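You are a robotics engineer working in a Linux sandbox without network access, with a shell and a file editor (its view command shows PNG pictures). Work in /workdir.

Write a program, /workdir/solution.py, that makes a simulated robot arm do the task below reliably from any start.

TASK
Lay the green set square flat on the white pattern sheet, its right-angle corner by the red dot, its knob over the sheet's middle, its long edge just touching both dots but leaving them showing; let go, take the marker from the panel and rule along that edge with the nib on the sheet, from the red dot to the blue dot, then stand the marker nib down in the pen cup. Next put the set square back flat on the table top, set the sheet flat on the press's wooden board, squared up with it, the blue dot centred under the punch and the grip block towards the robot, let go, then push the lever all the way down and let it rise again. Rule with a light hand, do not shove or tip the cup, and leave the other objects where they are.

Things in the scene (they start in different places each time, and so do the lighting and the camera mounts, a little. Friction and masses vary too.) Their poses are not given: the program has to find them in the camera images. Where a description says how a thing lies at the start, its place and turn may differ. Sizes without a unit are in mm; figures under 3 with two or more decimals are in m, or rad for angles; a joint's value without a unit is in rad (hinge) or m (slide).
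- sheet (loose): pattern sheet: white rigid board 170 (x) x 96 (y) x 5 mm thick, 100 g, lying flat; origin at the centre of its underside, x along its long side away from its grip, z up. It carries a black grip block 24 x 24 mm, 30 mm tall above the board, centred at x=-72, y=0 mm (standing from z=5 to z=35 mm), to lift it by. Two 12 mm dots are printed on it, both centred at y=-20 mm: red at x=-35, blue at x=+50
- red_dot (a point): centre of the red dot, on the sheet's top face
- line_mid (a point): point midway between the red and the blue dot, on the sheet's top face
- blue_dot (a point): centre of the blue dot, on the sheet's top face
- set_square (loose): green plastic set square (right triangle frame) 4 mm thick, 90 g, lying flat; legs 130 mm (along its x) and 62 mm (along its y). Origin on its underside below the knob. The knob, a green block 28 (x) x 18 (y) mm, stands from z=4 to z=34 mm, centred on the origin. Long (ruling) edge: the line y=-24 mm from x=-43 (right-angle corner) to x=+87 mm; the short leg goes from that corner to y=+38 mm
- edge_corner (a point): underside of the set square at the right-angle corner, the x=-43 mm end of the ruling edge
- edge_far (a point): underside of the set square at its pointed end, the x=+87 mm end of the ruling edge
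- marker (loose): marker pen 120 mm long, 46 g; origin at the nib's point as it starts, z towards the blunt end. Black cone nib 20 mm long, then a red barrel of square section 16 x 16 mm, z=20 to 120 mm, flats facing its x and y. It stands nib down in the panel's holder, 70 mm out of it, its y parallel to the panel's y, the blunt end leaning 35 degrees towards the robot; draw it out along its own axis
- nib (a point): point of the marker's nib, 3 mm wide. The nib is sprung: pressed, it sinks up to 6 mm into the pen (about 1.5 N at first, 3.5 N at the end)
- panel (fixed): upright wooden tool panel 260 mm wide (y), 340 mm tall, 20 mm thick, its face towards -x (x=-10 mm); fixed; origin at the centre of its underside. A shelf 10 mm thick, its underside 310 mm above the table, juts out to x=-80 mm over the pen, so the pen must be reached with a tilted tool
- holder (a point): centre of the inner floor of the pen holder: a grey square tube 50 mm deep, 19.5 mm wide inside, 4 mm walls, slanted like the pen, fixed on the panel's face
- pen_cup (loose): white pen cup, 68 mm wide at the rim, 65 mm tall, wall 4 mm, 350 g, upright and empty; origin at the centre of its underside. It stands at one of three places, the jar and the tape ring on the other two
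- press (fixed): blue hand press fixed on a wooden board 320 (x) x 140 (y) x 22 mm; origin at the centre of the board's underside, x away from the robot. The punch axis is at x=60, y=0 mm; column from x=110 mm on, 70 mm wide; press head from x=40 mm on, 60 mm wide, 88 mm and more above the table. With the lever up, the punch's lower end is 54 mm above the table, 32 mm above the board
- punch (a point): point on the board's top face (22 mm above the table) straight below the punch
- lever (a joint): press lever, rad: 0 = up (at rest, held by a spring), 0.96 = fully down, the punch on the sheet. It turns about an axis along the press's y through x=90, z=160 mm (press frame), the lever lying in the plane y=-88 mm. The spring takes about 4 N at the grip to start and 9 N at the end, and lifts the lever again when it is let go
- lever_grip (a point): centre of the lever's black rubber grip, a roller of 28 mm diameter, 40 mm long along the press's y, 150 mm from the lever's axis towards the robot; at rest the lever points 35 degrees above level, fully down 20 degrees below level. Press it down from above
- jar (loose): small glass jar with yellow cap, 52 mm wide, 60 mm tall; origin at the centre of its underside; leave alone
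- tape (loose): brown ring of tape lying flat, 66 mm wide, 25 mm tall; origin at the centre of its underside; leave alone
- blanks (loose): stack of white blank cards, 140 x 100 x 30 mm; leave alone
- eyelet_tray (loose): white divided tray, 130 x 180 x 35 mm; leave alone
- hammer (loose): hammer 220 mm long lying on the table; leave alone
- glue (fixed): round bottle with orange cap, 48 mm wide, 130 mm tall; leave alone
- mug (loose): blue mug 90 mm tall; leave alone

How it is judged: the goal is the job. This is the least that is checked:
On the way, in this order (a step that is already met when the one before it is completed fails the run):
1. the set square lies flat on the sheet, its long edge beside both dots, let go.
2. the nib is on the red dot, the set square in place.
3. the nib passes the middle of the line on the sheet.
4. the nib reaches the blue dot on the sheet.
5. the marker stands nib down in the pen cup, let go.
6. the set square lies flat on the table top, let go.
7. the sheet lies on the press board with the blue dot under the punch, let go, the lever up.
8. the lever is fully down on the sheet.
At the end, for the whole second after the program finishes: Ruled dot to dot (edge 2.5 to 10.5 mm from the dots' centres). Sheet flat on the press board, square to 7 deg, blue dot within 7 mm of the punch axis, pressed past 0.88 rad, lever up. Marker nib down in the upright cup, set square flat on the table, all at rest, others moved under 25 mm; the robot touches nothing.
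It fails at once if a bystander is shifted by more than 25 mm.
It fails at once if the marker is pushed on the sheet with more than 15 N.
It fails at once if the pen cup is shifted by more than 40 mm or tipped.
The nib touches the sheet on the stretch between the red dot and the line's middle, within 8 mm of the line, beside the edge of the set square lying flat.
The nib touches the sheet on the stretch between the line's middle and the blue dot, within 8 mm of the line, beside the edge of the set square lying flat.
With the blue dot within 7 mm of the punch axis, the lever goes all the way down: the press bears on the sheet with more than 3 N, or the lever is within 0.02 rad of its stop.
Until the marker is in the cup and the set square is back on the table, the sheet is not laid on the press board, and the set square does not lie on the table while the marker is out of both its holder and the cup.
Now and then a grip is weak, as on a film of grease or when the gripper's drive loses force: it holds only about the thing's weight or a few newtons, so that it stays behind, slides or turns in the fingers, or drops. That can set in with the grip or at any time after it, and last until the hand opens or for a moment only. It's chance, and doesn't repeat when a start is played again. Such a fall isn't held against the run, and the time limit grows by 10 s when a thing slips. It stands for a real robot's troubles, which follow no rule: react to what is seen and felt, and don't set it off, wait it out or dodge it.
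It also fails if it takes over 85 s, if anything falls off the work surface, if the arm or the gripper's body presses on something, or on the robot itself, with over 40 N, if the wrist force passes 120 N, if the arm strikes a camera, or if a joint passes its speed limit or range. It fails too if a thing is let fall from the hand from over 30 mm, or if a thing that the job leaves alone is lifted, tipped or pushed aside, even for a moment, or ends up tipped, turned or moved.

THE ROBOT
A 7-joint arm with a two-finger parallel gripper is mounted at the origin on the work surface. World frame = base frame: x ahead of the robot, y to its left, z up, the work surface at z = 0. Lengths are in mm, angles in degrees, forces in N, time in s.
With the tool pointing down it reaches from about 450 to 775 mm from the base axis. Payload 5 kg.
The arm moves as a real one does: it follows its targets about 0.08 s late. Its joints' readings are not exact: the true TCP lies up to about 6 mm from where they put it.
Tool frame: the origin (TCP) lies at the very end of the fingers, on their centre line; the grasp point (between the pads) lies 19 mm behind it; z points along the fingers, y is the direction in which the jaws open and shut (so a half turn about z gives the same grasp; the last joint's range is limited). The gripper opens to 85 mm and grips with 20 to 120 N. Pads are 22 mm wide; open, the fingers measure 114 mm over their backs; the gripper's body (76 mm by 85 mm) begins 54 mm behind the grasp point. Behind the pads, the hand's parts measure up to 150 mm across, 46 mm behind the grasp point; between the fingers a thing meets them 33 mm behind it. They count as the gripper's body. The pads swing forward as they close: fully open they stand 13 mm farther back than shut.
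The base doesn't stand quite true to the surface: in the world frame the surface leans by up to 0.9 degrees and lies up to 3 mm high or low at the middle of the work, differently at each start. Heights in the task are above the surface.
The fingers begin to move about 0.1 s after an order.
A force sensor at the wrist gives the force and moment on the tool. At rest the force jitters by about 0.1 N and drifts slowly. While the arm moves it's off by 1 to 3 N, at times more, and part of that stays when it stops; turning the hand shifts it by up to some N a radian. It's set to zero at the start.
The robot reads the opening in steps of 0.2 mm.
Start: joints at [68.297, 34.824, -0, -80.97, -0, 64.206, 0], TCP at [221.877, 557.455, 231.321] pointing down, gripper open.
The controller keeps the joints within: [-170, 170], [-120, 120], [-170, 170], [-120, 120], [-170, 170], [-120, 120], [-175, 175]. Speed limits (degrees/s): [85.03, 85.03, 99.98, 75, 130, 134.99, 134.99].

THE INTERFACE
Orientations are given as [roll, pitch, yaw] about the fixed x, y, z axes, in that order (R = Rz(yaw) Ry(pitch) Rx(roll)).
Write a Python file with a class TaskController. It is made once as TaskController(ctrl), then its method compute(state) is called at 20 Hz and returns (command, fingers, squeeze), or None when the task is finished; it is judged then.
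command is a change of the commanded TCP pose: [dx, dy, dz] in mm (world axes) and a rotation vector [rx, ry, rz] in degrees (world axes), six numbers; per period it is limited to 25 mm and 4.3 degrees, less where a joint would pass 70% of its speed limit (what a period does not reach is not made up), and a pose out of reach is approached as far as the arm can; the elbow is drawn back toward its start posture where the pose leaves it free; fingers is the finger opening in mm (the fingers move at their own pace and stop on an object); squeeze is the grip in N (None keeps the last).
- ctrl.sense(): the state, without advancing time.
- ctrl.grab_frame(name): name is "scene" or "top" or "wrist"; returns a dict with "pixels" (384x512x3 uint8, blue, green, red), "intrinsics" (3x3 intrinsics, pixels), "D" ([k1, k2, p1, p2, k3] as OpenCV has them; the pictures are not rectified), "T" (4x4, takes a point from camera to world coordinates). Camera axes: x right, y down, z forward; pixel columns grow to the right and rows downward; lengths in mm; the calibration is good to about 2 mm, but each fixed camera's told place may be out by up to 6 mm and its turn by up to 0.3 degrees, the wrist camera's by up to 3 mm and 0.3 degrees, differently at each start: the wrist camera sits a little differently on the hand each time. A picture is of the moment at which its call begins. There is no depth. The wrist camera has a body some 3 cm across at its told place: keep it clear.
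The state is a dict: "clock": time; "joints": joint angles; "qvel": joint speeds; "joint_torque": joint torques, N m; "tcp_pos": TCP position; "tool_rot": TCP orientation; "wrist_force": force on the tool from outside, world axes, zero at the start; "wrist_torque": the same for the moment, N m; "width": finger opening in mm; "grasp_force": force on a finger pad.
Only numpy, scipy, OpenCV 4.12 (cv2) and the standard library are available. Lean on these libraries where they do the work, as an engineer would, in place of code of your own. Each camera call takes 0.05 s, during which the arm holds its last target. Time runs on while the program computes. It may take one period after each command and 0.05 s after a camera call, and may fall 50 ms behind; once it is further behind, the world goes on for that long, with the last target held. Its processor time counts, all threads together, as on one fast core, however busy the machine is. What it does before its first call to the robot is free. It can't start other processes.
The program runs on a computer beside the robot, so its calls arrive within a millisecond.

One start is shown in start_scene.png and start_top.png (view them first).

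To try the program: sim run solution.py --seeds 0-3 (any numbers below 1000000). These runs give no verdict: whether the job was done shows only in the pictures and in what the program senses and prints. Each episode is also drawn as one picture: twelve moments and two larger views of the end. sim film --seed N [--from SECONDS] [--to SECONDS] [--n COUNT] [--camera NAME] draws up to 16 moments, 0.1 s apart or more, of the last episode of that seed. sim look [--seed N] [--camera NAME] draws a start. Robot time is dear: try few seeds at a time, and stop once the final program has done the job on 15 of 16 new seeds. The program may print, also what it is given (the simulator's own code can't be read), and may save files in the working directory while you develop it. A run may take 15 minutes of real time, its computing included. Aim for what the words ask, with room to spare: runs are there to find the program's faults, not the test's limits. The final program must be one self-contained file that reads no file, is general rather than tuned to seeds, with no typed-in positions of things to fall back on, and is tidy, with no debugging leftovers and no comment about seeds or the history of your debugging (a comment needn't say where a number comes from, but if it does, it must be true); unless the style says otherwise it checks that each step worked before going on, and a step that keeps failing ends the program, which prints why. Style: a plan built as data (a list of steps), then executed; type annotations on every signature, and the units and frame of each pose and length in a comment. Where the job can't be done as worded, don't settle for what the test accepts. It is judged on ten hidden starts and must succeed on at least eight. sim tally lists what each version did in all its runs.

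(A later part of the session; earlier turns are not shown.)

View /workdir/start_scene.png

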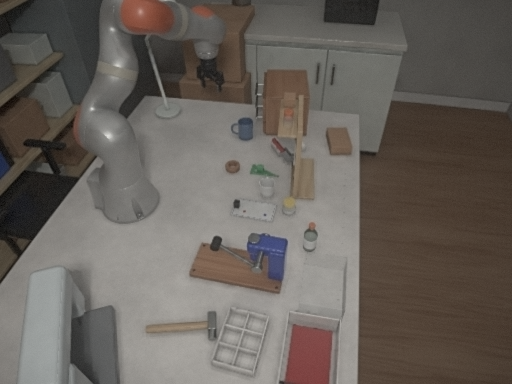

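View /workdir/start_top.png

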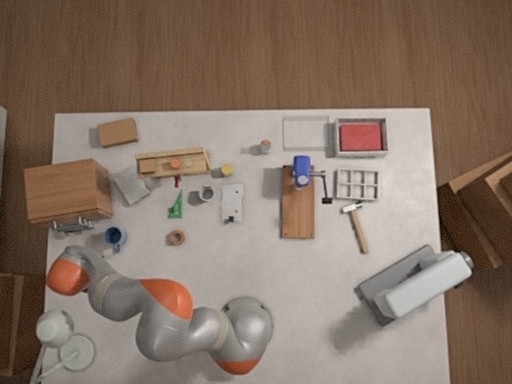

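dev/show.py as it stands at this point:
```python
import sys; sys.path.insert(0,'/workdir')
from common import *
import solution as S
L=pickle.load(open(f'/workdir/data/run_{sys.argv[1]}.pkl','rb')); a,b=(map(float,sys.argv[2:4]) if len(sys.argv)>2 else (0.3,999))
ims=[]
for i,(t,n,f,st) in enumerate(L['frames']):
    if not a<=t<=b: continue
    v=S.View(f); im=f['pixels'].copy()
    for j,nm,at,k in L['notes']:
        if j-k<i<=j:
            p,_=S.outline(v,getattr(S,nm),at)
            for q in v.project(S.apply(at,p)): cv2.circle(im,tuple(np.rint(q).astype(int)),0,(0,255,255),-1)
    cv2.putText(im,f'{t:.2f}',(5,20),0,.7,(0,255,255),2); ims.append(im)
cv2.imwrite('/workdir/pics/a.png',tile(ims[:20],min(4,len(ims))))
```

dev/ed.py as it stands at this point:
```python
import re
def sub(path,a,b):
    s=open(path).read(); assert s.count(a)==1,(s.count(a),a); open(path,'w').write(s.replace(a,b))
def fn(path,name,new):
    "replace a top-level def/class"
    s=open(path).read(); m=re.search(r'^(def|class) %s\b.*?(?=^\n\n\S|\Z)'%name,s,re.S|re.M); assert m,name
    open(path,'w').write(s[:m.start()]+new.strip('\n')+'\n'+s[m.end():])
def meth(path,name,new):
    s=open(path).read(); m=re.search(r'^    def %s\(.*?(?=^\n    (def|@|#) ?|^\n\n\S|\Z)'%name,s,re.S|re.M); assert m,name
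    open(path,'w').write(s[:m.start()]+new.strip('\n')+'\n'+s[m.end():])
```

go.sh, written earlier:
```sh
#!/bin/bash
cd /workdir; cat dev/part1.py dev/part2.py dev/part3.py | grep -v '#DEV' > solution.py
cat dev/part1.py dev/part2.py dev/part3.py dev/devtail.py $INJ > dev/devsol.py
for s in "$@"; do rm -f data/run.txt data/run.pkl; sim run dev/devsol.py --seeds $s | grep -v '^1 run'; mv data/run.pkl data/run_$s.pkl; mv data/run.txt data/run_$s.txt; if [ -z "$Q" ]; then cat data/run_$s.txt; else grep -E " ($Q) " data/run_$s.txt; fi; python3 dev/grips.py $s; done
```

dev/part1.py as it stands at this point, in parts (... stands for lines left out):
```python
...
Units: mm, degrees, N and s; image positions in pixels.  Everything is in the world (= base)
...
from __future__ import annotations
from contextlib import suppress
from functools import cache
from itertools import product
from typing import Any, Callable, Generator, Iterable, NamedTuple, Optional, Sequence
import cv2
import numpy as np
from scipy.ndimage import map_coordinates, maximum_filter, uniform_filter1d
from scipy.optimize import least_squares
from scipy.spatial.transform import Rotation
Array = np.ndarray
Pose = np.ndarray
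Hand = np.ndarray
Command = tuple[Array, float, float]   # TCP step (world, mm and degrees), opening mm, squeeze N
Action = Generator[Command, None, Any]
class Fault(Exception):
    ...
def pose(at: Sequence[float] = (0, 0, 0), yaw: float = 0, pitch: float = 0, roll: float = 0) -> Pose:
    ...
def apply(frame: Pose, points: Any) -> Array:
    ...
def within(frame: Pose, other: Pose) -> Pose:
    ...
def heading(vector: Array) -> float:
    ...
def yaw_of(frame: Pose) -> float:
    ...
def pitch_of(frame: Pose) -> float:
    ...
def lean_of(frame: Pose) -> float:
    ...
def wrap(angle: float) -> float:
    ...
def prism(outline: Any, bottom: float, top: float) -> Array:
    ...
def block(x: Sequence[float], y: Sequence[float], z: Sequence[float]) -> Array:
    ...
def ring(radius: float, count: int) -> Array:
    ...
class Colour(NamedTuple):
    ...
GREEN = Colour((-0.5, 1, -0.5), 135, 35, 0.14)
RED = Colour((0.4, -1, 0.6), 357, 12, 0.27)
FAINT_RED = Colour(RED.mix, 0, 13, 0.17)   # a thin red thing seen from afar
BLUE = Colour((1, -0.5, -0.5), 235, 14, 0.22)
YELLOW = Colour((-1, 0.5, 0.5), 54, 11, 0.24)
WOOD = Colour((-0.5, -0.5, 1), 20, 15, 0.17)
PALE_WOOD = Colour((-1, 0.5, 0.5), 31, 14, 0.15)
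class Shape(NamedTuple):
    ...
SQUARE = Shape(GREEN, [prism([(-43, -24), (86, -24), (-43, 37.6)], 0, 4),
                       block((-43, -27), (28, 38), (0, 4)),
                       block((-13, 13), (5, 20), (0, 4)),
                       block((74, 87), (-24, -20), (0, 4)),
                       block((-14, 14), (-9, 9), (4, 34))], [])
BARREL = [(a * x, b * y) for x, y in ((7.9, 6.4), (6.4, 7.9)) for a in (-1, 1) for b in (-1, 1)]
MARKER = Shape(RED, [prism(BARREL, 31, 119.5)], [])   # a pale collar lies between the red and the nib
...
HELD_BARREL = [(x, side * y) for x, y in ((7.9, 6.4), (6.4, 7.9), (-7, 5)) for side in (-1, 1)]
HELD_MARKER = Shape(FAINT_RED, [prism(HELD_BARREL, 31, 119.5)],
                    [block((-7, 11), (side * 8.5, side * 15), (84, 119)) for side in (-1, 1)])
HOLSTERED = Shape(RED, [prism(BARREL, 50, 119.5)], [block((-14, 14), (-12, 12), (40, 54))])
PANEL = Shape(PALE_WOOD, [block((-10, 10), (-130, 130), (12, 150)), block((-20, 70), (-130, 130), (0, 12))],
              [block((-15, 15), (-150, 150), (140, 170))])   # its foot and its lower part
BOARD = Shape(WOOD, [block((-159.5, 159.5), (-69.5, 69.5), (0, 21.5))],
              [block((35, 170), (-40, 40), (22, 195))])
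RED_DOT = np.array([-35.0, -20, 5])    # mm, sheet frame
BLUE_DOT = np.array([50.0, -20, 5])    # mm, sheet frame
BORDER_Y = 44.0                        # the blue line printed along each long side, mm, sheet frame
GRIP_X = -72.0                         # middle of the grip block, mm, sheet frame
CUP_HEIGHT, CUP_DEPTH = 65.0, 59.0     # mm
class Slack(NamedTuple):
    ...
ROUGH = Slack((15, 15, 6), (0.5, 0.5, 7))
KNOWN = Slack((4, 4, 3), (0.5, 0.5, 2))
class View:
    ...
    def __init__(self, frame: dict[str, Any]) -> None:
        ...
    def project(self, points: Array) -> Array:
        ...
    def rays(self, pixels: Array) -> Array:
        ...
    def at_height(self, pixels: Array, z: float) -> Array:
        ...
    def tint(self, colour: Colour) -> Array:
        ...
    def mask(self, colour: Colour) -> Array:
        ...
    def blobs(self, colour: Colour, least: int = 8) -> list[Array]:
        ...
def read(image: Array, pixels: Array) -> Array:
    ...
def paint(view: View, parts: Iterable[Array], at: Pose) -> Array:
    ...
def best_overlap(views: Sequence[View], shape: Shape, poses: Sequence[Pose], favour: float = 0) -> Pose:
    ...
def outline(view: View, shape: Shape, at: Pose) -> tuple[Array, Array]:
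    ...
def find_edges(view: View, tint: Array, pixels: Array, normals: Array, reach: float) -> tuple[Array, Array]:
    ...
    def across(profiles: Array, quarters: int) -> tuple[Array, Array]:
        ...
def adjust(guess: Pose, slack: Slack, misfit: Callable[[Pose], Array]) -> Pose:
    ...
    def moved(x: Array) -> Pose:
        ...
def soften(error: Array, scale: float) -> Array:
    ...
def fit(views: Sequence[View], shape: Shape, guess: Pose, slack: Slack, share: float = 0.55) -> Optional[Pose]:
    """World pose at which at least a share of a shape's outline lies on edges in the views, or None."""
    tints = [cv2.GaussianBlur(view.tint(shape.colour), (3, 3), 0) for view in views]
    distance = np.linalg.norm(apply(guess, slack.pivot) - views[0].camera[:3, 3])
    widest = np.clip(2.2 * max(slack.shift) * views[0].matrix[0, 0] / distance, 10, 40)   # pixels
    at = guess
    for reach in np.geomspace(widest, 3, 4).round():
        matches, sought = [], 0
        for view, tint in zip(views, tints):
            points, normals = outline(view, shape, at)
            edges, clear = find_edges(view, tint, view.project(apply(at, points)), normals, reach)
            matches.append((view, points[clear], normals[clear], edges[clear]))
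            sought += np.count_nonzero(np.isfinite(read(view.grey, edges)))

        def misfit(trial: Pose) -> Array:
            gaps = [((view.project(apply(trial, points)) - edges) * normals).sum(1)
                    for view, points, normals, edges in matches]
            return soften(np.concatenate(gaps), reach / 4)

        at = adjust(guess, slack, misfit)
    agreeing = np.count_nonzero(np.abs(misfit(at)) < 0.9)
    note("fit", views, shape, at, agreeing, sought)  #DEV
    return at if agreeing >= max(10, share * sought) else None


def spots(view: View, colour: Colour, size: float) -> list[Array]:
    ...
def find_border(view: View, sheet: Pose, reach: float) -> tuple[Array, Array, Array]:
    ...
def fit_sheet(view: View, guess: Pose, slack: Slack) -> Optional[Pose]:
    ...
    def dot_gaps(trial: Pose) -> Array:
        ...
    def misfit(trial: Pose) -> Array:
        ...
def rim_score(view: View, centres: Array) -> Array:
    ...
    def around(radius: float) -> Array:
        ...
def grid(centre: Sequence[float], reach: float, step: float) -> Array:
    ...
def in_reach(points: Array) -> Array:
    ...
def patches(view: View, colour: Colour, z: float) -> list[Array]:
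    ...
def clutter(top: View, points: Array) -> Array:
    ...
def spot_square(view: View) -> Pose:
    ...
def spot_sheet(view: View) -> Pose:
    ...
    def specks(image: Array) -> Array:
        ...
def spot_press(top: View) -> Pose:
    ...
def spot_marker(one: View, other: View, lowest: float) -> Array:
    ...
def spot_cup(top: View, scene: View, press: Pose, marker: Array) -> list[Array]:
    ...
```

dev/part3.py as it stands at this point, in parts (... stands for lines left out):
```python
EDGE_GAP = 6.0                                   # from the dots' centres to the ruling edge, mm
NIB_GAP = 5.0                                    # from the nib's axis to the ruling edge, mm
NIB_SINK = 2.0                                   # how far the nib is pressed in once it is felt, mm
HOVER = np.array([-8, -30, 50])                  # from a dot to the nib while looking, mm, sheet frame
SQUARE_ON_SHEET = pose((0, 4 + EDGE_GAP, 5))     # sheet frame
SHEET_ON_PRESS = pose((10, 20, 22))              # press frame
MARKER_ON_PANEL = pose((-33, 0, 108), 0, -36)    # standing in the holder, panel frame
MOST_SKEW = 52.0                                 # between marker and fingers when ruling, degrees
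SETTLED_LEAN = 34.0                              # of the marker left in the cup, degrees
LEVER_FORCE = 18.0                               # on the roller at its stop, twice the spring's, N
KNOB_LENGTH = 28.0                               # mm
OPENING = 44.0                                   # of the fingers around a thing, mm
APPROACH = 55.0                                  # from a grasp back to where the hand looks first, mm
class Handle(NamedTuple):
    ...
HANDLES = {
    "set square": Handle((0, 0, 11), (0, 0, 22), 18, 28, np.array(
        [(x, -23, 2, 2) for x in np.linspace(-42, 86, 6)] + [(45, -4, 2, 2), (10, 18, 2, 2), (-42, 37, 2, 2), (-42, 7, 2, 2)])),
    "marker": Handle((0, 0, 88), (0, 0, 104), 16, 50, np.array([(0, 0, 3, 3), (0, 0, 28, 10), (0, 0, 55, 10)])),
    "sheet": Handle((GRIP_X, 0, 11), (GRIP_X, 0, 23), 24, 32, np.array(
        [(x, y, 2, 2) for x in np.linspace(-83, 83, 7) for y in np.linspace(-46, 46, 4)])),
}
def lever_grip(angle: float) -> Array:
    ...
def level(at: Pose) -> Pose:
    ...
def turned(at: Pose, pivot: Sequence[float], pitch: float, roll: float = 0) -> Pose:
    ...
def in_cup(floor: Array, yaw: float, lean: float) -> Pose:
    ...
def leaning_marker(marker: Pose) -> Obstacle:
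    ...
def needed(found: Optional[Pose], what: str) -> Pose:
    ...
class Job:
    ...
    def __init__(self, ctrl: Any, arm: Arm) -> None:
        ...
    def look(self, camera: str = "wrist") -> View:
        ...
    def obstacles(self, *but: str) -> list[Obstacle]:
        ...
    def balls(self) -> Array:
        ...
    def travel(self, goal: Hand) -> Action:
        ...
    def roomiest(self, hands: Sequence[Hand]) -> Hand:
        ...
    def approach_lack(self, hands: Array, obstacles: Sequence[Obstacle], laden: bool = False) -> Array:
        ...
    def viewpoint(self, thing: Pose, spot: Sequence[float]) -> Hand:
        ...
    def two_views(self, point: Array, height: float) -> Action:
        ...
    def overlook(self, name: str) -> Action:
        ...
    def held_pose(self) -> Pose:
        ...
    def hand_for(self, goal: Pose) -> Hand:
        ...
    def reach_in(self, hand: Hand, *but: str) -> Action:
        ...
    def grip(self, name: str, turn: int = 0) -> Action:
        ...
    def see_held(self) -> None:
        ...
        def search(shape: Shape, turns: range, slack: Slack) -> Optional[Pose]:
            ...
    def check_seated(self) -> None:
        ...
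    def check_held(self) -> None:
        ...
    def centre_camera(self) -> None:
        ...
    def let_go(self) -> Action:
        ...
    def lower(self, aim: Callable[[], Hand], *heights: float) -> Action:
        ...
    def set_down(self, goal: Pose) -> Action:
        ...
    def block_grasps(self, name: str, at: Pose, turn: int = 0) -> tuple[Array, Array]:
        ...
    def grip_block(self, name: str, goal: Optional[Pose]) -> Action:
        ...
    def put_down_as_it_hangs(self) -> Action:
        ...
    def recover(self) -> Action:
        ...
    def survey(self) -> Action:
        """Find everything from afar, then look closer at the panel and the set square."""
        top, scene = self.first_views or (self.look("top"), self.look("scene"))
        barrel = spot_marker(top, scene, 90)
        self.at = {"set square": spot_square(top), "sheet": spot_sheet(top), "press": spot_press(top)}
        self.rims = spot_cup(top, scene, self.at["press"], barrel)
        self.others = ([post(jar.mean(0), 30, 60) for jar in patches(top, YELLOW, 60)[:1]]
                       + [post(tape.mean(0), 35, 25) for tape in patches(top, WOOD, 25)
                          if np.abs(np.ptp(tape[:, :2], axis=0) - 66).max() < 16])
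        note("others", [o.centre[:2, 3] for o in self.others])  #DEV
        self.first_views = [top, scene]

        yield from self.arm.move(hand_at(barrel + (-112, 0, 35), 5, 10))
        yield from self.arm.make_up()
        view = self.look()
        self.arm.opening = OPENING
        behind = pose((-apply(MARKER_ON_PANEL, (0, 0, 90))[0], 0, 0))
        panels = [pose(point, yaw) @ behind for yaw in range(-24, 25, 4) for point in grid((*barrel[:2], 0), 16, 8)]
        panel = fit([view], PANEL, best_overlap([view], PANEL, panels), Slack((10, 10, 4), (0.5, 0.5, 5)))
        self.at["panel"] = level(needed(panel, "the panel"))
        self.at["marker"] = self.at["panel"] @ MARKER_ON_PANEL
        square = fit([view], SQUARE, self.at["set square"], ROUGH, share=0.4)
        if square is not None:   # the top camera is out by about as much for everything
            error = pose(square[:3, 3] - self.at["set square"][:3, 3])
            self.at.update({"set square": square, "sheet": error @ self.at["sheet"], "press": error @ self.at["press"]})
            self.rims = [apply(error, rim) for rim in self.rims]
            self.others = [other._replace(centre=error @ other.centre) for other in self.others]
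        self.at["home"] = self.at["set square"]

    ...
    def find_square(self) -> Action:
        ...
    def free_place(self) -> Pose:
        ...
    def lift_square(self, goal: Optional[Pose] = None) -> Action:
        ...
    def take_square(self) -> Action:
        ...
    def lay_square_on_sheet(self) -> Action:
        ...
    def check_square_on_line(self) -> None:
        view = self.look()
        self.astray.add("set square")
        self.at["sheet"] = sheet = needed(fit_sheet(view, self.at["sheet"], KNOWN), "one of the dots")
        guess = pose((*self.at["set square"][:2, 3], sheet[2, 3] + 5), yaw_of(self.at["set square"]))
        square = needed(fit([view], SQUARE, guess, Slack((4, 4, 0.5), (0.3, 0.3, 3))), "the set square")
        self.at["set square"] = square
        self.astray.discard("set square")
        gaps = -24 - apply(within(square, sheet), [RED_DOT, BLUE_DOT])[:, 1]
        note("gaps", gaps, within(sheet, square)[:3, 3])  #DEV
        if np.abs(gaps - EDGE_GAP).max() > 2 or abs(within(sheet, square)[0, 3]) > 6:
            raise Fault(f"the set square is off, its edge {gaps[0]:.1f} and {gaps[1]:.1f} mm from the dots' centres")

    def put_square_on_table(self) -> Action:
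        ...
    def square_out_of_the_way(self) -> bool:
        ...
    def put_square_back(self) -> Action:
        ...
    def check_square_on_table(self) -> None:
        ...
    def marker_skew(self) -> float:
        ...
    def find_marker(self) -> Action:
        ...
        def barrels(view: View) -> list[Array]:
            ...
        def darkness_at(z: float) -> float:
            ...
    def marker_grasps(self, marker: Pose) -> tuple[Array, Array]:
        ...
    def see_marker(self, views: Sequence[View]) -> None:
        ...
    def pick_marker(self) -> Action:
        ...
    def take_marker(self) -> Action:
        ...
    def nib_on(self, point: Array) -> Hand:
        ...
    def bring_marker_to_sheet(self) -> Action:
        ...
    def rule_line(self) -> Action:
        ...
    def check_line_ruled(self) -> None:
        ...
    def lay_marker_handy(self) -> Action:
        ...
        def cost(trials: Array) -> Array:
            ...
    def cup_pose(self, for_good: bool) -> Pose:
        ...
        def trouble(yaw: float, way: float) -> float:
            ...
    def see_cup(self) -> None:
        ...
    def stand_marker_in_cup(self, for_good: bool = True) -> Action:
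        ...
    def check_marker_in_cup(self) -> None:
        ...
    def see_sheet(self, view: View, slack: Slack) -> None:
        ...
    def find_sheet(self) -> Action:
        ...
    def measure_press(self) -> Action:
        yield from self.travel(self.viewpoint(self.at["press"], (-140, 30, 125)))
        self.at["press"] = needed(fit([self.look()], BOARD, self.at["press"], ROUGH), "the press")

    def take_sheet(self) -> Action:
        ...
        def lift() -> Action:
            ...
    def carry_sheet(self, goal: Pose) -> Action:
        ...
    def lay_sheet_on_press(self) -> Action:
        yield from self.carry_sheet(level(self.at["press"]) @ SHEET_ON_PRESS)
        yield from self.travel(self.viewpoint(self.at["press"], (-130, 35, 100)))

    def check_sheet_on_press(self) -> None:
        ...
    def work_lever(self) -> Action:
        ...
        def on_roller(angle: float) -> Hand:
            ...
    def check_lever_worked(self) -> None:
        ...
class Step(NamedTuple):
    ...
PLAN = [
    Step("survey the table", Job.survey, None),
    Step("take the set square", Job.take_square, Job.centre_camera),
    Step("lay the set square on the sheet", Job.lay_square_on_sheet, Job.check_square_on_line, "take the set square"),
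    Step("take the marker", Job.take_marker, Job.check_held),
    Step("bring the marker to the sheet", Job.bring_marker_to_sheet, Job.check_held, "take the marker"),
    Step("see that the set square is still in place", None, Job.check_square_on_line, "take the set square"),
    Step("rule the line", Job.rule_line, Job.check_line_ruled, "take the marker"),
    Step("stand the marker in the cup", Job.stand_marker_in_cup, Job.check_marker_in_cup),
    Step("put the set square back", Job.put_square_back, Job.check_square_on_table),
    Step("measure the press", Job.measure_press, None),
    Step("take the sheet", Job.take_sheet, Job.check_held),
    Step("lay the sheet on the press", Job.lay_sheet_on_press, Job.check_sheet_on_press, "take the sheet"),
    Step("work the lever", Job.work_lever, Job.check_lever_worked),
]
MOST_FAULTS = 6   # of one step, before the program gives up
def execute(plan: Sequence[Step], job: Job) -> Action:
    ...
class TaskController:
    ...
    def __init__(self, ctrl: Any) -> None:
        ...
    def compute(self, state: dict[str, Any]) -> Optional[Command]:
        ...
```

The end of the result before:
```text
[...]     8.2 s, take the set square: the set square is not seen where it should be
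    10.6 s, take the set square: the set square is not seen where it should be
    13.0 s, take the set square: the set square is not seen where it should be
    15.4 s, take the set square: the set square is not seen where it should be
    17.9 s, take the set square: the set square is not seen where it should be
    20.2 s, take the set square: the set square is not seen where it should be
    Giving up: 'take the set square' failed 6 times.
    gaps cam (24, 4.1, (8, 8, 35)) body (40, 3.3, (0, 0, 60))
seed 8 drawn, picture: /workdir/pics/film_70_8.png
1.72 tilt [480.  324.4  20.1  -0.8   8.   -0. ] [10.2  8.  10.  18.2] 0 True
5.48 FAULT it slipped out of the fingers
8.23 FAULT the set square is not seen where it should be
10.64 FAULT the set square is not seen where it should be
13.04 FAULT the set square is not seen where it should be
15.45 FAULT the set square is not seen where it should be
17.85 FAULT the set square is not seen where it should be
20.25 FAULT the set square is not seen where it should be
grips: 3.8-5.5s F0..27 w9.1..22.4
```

```bash
cd /workdir/dev; awk '$1>36 && $1<52' ../data/run_7.txt;  awk '$1>5 && $1<9' ../data/run_8.txt; python3 show.py 7 36 37; cp ../pics/a.png ../pics/b.png;  python3 show.py 7 47.9 48; cp ../pics/a.png ../pics/c.png; python3 show.py 8 5 8.3; python3 -c "
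import cv2,numpy as np
a,b,c=[cv2.imread(f'../pics/{n}.png') for n in 'abc']; cv2.imwrite('../pics/a.png',np.vstack([a[:,:1536],np.hstack([b,c,c*0])]))"
```

View /workdir/pics/a.png

```text
36.77 fit BOARD [ 529.7 -197.8    1.    -0.1   -0.1   -3.7] 84 84
36.77 step take the sheet
36.77 tilt [481.2  -7.2  17.5   0.3   2.   -0. ] [2.  2.3 0.  4.3] 0 True
37.73 dots [553.2  -6.9   5.9   0.5  -0.1   0.1] [-0.  -0.  -0.   0.  36.   0.1]
39.38 dots [553.6  -6.8  34.7   0.   -0.4   0.1] [-0.1  0.  32.   0.1]
39.38 held sheet [ 0.3  0.  -0.4] -0.3 [71.6 -0.  14.1]
39.38 step lay the sheet on the press
40.12 dots [523.6 -62.   34.9  -0.    0.2  -3.7] [-0.1  0.  32.   0.1]
40.12 held sheet [ 0.4  0.  -0.3] -0.1 [71.6 -0.1 14.2]
40.83 dots [ 517.5 -120.5   20.8    0.2    6.6    1.5] [ 0.3 -0.  34.   1.1]
40.83 held sheet [ 1.6 -3.7 -6.4] 6.4 [69.  -2.8 28.3]
40.83 FAULT the sheet has slid 6 mm and turned 6 degrees in the fingers
41.88 step take the sheet
42.27 dots [ 518.3 -121.3   23.9  -19.8    1.9    2.3] [ 0.  -0.   0.1  0.  36.   0.1]
42.27 tilt [ 446.9 -120.3   36.9    3.     0.   -19.8] [2.  2.3 0.  4.3] 0 True
43.12 dots [ 518.3 -120.5   23.6  -19.8    1.8    2.1] [-0. -0.  0.  0. 36.  0.]
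44.67 dots [ 518.5 -120.7   35.1  -19.8    1.9    2.2] [-0.1  0.  32.   0.1]
44.67 held sheet [ 0.3 -0.2 -0.4] 0.1 [71.5  0.1 14.4]
44.67 step lay the sheet on the press
45.73 dots [ 515.9 -177.2   34.9   -0.1    0.1   -3.8] [ 0.   0.  32.   0.1]
45.73 held sheet [ 0.3 -0.2 -0.3] 0.1 [71.5  0.1 14.4]
46.67 touch [0.  0.  2.5 0.  0.  0. ]
47.98 fit BOARD [ 525.3 -201.    -8.5    0.2   -0.4   -3.6] 71 86
47.98 dots [ 540.7 -178.5   25.3   -0.    -0.    -3.7] [ 0.  -0.  20.   0.1]
47.98 punch [64.2  3.4 38.3] -0.1
47.98 FAULT the blue dot lies 5.4 mm off the punch, the sheet -0.1 degrees askew
48.62 step take the sheet
48.62 tilt [ 469.4 -173.9   37.    -3.7    4.    -0. ] [4.3 4.  4.3 8.3] 0 True
49.17 dots [ 540.2 -178.1   24.     0.7    0.4   -3.5] [-0.   0.5  0.  -0.4 37.   0.5]
50.77 dots [ 541.1 -178.1   37.6    0.    -0.3   -3.5] [ 0.   0.  32.   0.1]
50.77 held sheet [0.7 0.  1. ] -0.7 [71.4  0.1 15. ]
50.77 step lay the sheet on the press
51.33 dots [ 511.8 -180.1   25.8    0.    -0.1   -3.6] [-0.   0.  32.   0.1]
51.33 held sheet [0.8 0.  1. ] -0.8 [71.5  0.  14.8]
51.67 FAULT the hand ran into something
5.48 FAULT it slipped out of the fingers
6.48 step take the set square
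6.98 fit SQUARE [449.   86.4   5.6   0.    0.  -55.9] 70 108
8.23 fit SQUARE [450.2  86.8  26.7  12.8   1.8 -56.9] 128 274
8.23 FAULT the set square is not seen where it should be
8.94 step take the set square
```

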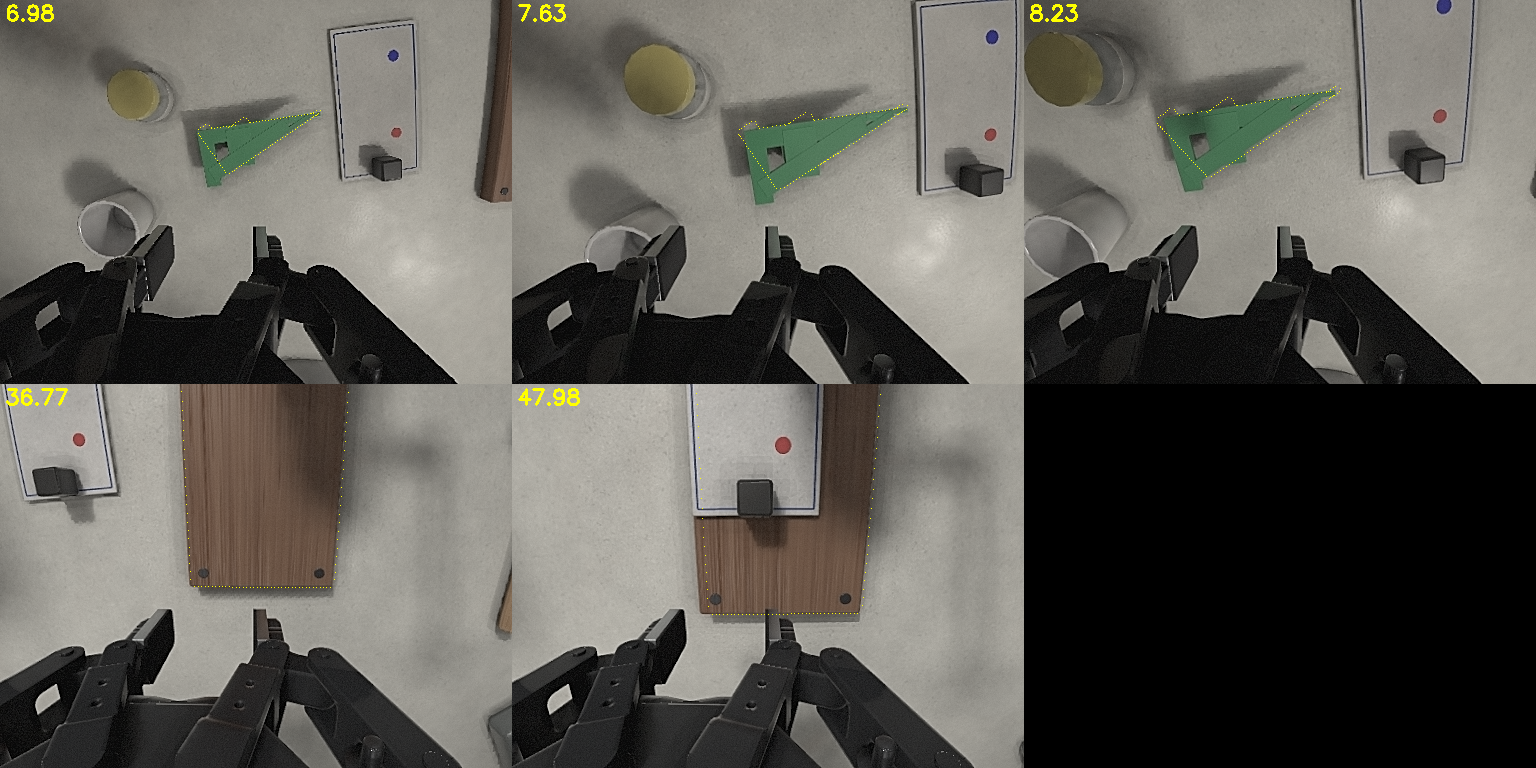

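```bash
cd /workdir/dev; python3 - <<'E'
from ed import *
sub('part1.py',"cv2.GaussianBlur(view.tint(shape.colour), (3, 3), 0)","cv2.GaussianBlur(view.tint(shape.colour).clip(0), (3, 3), 0)")
p='part3.py'
sub(p,'''        view = self.look()
        self.at["press"] = needed(fit([view], BOARD, self.at["press"], KNOWN), "the press")
        self.see_sheet(view, KNOWN)
''','''        self.see_sheet(self.look(), KNOWN)
''')
sub(p,'''        yield from self.travel(self.viewpoint(self.at["press"], (-130, 35, 100)))
''','')
sub(p,'''BOARD, self.at["press"], ROUGH)''','''BOARD, self.at["press"], ROUGH, share=0.75)''')
E
export Q='FAULT|falter|gaps|punch|route|makeup|nib|sink|lever|held marker'; ./go.sh 100 101 102 103 104 105 | grep -v -e drawn -e printed
```

```text
seed 100: ran (44.99 s, 0.34 s of it while the program computed)
  peaks (forces smoothed over 0.04 s; joint_speed as a share of its limit): {'wrist_N': 47.86, 'joint_speed': 0.62}
    16.0 s, bring the marker to the sheet: the held marker is not seen where it should be
    23.8 s, take the marker: the marker is not seen where it should be
    27.7 s, take the marker: the marker is not seen where it should be
    31.7 s, take the marker: the marker is not seen where it should be
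    35.7 s, take the marker: the marker is not seen where it should be
    39.6 s, take the marker: the marker is not seen where it should be
    43.6 s, take the marker: the marker is not seen where it should be
    Giving up: 'take the marker' failed 6 times.
    gaps cam (21, 12.8, (40, 133, 5)) body (21, 8.3, (0, 0, 65.0))
9.29 gaps [6.6 6.3] [-0.5 10.5  5.4]
13.24 held marker [-0.3 -0.   0.5] 1.5 [-3.1  0.  87.5]
14.34 held marker [-0.3 -0.   0.2] 1.3 [-2.8  0.  87.9]
16.04 FAULT the held marker is not seen where it should be
23.78 FAULT the marker is not seen where it should be
27.73 FAULT the marker is not seen where it should be
31.68 FAULT the marker is not seen where it should be
35.68 FAULT the marker is not seen where it should be
39.63 FAULT the marker is not seen where it should be
43.64 FAULT the marker is not seen where it should be
grips: 3.8-7.9s F27..34 w17.4..17.4 | 12.8-19.9s F52..52 w15.3..15.3
seed 101: ran (65.17 s, 0.27 s of it while the program computed)
  peaks (forces smoothed over 0.04 s; joint_speed as a share of its limit): {'wrist_N': 30.75, 'joint_speed': 0.67}
    13.2 s, take the marker: the grip on the marker has gone weak
    18.1 s, take the marker: the grip on the marker has gone weak
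    Done.
    gaps cam (18, 56.4, (60, 35, 52)) body (23, 57.1, (84, 20, 14))
8.85 gaps [7.  6.7] [ 0.3 10.9  5.2]
12.60 held marker [-1.1 -0.1  0.1] 0.4 [-1.9  0.1 87.9]
13.25 FAULT the grip on the marker has gone weak
17.50 held marker [-1.2 -0.1 -0.1] -1.7 [ 1.9  0.1 88. ]
18.15 FAULT the grip on the marker has gone weak
20.15 makeup [ 0.1  1.4 -1.3 -0.   0.2 -0. ] [  48.5   20.   -22.9 -117.6  -16.2   19.5   42.5]
23.00 held marker [-0.7 -0.1  1. ] -0.5 [ 0.1  0.1 87. ]
24.10 held marker [-0.7 -0.1  1.1] -0.8 [ 0.7  0.1 86.9]
24.10 route [[486.0, 261.0, 233.0, 0.0, 39.0, 0.0], [486.0, 261.0, 268.0, 0.0, 39.0, 0.0], [444.0, -11.0, 268.0, -3.0, -1.0, 0.0], [444.0, -11.0, 143.0, -3.0, -1.0, 0.0]] 1013
26.05 held marker [-0.6 -0.1  2. ] -0.6 [ 0.3  0.1 86. ]
26.05 gaps [7.  6.7] [ 0.4 10.9  5.2]
28.30 sink -2.1
32.50 nib [2.  2.2 2.4 2.9] 3.5
52.17 route [[417.0, 41.0, 46.0, -3.0, 0.0, -0.0], [417.0, 41.0, 46.0, -3.0, 0.0, -0.0], [416.0, -152.0, 48.0, -0.0, -1.0, -0.0], [416.0, -152.0, 48.0, -0.0, -1.0, -0.0]] 45
56.67 punch [60.4  0.8 29.3] -0.0
63.82 lever -0.4 [-13.4   2.3  25.6] 9.7
grips: 3.9-7.7s F27..28 w17.4..17.4 | 12.2-13.4s F12..52 w15.1..15.8 | 17.1-18.3s F7..52 w15.1..15.8 | 22.6-37.0s F52..52 w15.1..15.1 | 41.0-44.9s F27..30 w17.4..17.4 | 51.6-55.9s F31..34 w23.4..23.4
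seed 102: ran (51.77 s, 0.27 s of it while the program computed)
  peaks (forces smoothed over 0.04 s; joint_speed as a share of its limit): {'wrist_N': 30.6, 'joint_speed': 0.61}
    Done.
    gaps cam (23, 12.3, (40, 133, 5)) body (21, 21.6, (40, 133, 5))
8.96 gaps [6.  6.2] [ 0.1 10.1  5.3]
12.71 held marker [-0.5 -0.   1.2] 0.8 [-2.   0.1 86.8]
13.81 held marker [-0.6 -0.   1. ] 0.8 [-2.   0.1 87. ]
15.36 held marker [-0.6 -0.   1. ] 0.8 [-2.   0.1 87. ]
15.36 gaps [6.2 6.2] [-0.2 10.2  5.2]
17.91 sink -4.5
22.11 nib [2.1 2.1 2.1 2.7] 2.8
43.37 punch [59.7 -0.3 26.7] -0.1
50.42 lever 0.4 [-13.6   3.5  25.7] 8.3
grips: 4.0-7.8s F27..28 w17.5..17.5 | 12.3-26.2s F52..52 w15.3..15.3 | 29.6-33.1s F27..30 w17.5..17.5 | 38.5-42.6s F31..34 w23.4..23.4
seed 103: ran (54.57 s, 0.27 s of it while the program computed)
  peaks (forces smoothed over 0.04 s; joint_speed as a share of its limit): {'wrist_N': 28.12, 'joint_speed': 0.67}
    Done.
    gaps cam (24, 45.6, (60, 35, 52)) body (10, 3.5, (0, 0, 65.0))
8.52 gaps [6.4 6.3] [-0.8 10.4  5.2]
12.22 held marker [-0.7 -0.   1.1] 1.0 [-2.6  0.  86.9]
13.32 held marker [-0.9 -0.   0.6] 0.5 [-1.9  0.  87.4]
14.92 held marker [-1.  -0.1  2. ] 0.7 [-2.2  0.1 86. ]
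14.92 gaps [6.5 6.3] [-0.9 10.4  5.1]
17.47 sink -4.2
21.67 nib [2.4 2.5 2.5 3.1] 3.5
35.07 route [[427.0, 233.0, 74.0, 30.0, 12.0, 0.0], [427.0, 233.0, 241.0, 30.0, 12.0, 0.0], [378.0, -265.0, 241.0, 5.0, 0.0, 0.0], [378.0, -265.0, 131.0, 5.0, 0.0, 0.0]] 530
37.97 makeup [0.  0.9 0.3 0.  0.1 0. ] [ -25.1   28.4  -12.3 -110.8    8.9   41.6  -47.2]
45.97 punch [60.2  0.1 28.6] 0.1
53.22 lever -0.4 [-13.4   1.   23. ] 8.4
grips: 3.9-7.3s F27..31 w17.4..17.4 | 11.8-26.5s F52..52 w15.3..15.3 | 30.4-34.3s F27..30 w17.4..17.4 | 40.8-45.2s F31..33 w23.4..23.4
seed 104: ran (73.67 s, 0.47 s of it while the program computed)
  peaks (forces smoothed over 0.04 s; joint_speed as a share of its limit): {'wrist_N': 28.81, 'joint_speed': 0.61}
    22.6 s, rule the line: the nib did not stay on the line
    Done.
    gaps cam (21, 11.7, (40, 133, 5)) body (18, 26.5, (20, 14, 38))
8.86 gaps [6.8 6.5] [-0.4 10.7  5.2]
12.66 held marker [-0.8 -0.   1.4] 1.1 [-2.8  0.1 86.5]
13.76 held marker [-0.8 -0.   1.4] 1.1 [-2.8  0.1 86.5]
15.31 held marker [-0.8 -0.1  1.3] 1.1 [-2.9  0.1 86.7]
15.31 gaps [6.6 6.4] [-0.6 10.5  5.2]
17.86 sink -4.5
22.06 nib [2.1 2.1 2.1 2.1] 2.8
22.56 FAULT the nib did not stay on the line
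31.99 held marker [-0.9 -0.1  0.6] -0.7 [12.6  0.2 86.5]
33.29 held marker [-0.9 -0.1  0.6] -0.7 [12.6  0.1 86.5]
33.29 route [[457.0, 225.0, 157.0, 1.0, 25.0, 0.0], [457.0, 225.0, 192.0, 1.0, 25.0, 0.0], [508.0, -14.0, 192.0, -8.0, -6.0, 0.0], [508.0, -14.0, 146.0, -8.0, -6.0, 0.0]] 4162
35.04 makeup [ 5.3  3.5  0.9 -0.  -0.2 -0.2] [  3.9  35.   -7.4 -95.7   5.7  55.6   2.2]
35.39 held marker [-0.9 -0.1  0.6] -0.7 [12.6  0.2 86.5]
35.39 gaps [6.7 6.5] [-0.4 10.6  5.3]
38.14 sink -6.2
42.34 nib [2.4 2.2 2.3 2. ] 3.1
64.92 punch [59.8 -0.3 28.1] -0.1
72.32 lever -2.1 [-14.4   3.2  23.5] 10.1
grips: 3.8-7.7s F27..31 w17.4..17.4 | 12.2-27.1s F52..52 w15.3..15.3 | 31.5-46.6s F52..52 w15.3..15.3 | 50.1-54.7s F28..31 w17.4..17.4 | 60.0-64.2s F31..34 w23.4..23.4
seed 105: ran (64.96 s, 0.36 s of it while the program computed)
  peaks (forces smoothed over 0.04 s; joint_speed as a share of its limit): {'wrist_N': 32.52, 'joint_speed': 0.57}
    41.6 s, take the sheet: the sheet has slid 2 mm and turned 12 degrees in the fingers
    Done.
    gaps cam (21, 12.2, (40, 133, 5)) body (25, 56.7, (84, 20, 14))
8.94 gaps [6.2 6.1] [-0.1 10.1  5.3]
13.14 held marker [-0.7 -0.1  0.6] 0.8 [-2.1  0.1 87.4]
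14.24 held marker [-0.7 -0.1  0.6] 0.8 [-2.1  0.1 87.4]
15.99 held marker [-0.7 -0.   0.9] 0.8 [-2.1  0.  87.1]
15.99 gaps [6.3 6.1] [-0.3 10.2  5.2]
18.54 sink -4.5
22.74 nib [2.  1.9 2.  2.4] 2.9
41.31 route [[389.0, 8.0, 52.0, 3.0, -6.0, -0.0], [389.0, 8.0, 52.0, 3.0, -6.0, -0.0], [433.0, -126.0, 53.0, 2.0, -5.0, -0.0], [473.0, -126.0, 53.0, 2.0, -5.0, -0.0]] 170
41.56 FAULT the sheet has slid 2 mm and turned 12 degrees in the fingers
47.61 route [[389.0, 7.0, 52.0, 3.0, -6.0, -0.0], [389.0, 7.0, 52.0, 3.0, -6.0, -0.0], [433.0, -126.0, 52.0, 2.0, -6.0, -0.0], [473.0, -126.0, 52.0, 2.0, -6.0, -0.0]] 170
49.11 route [[473.0, -126.0, 52.0, 2.0, -6.0, -0.0], [473.0, -126.0, 52.0, 2.0, -6.0, -0.0], [478.0, -241.0, 52.0, 2.0, -6.0, -0.0], [478.0, -241.0, 52.0, 2.0, -6.0, -0.0]] 171
56.26 punch [59.1  0.  24.3] -0.0
63.61 lever -1.2 [-15.2   0.9  26.5] 9.3
grips: 3.8-7.7s F27..32 w17.4..17.4 | 12.7-26.9s F52..52 w15.3..15.3 | 30.5-35.2s F27..30 w17.4..17.4 | 40.8-44.3s F16..31 w23.4..23.6 | 47.1-51.3s F31..35 w23.4..23.4 | 53.6-55.5s F32..36 w23.4..23.4
```

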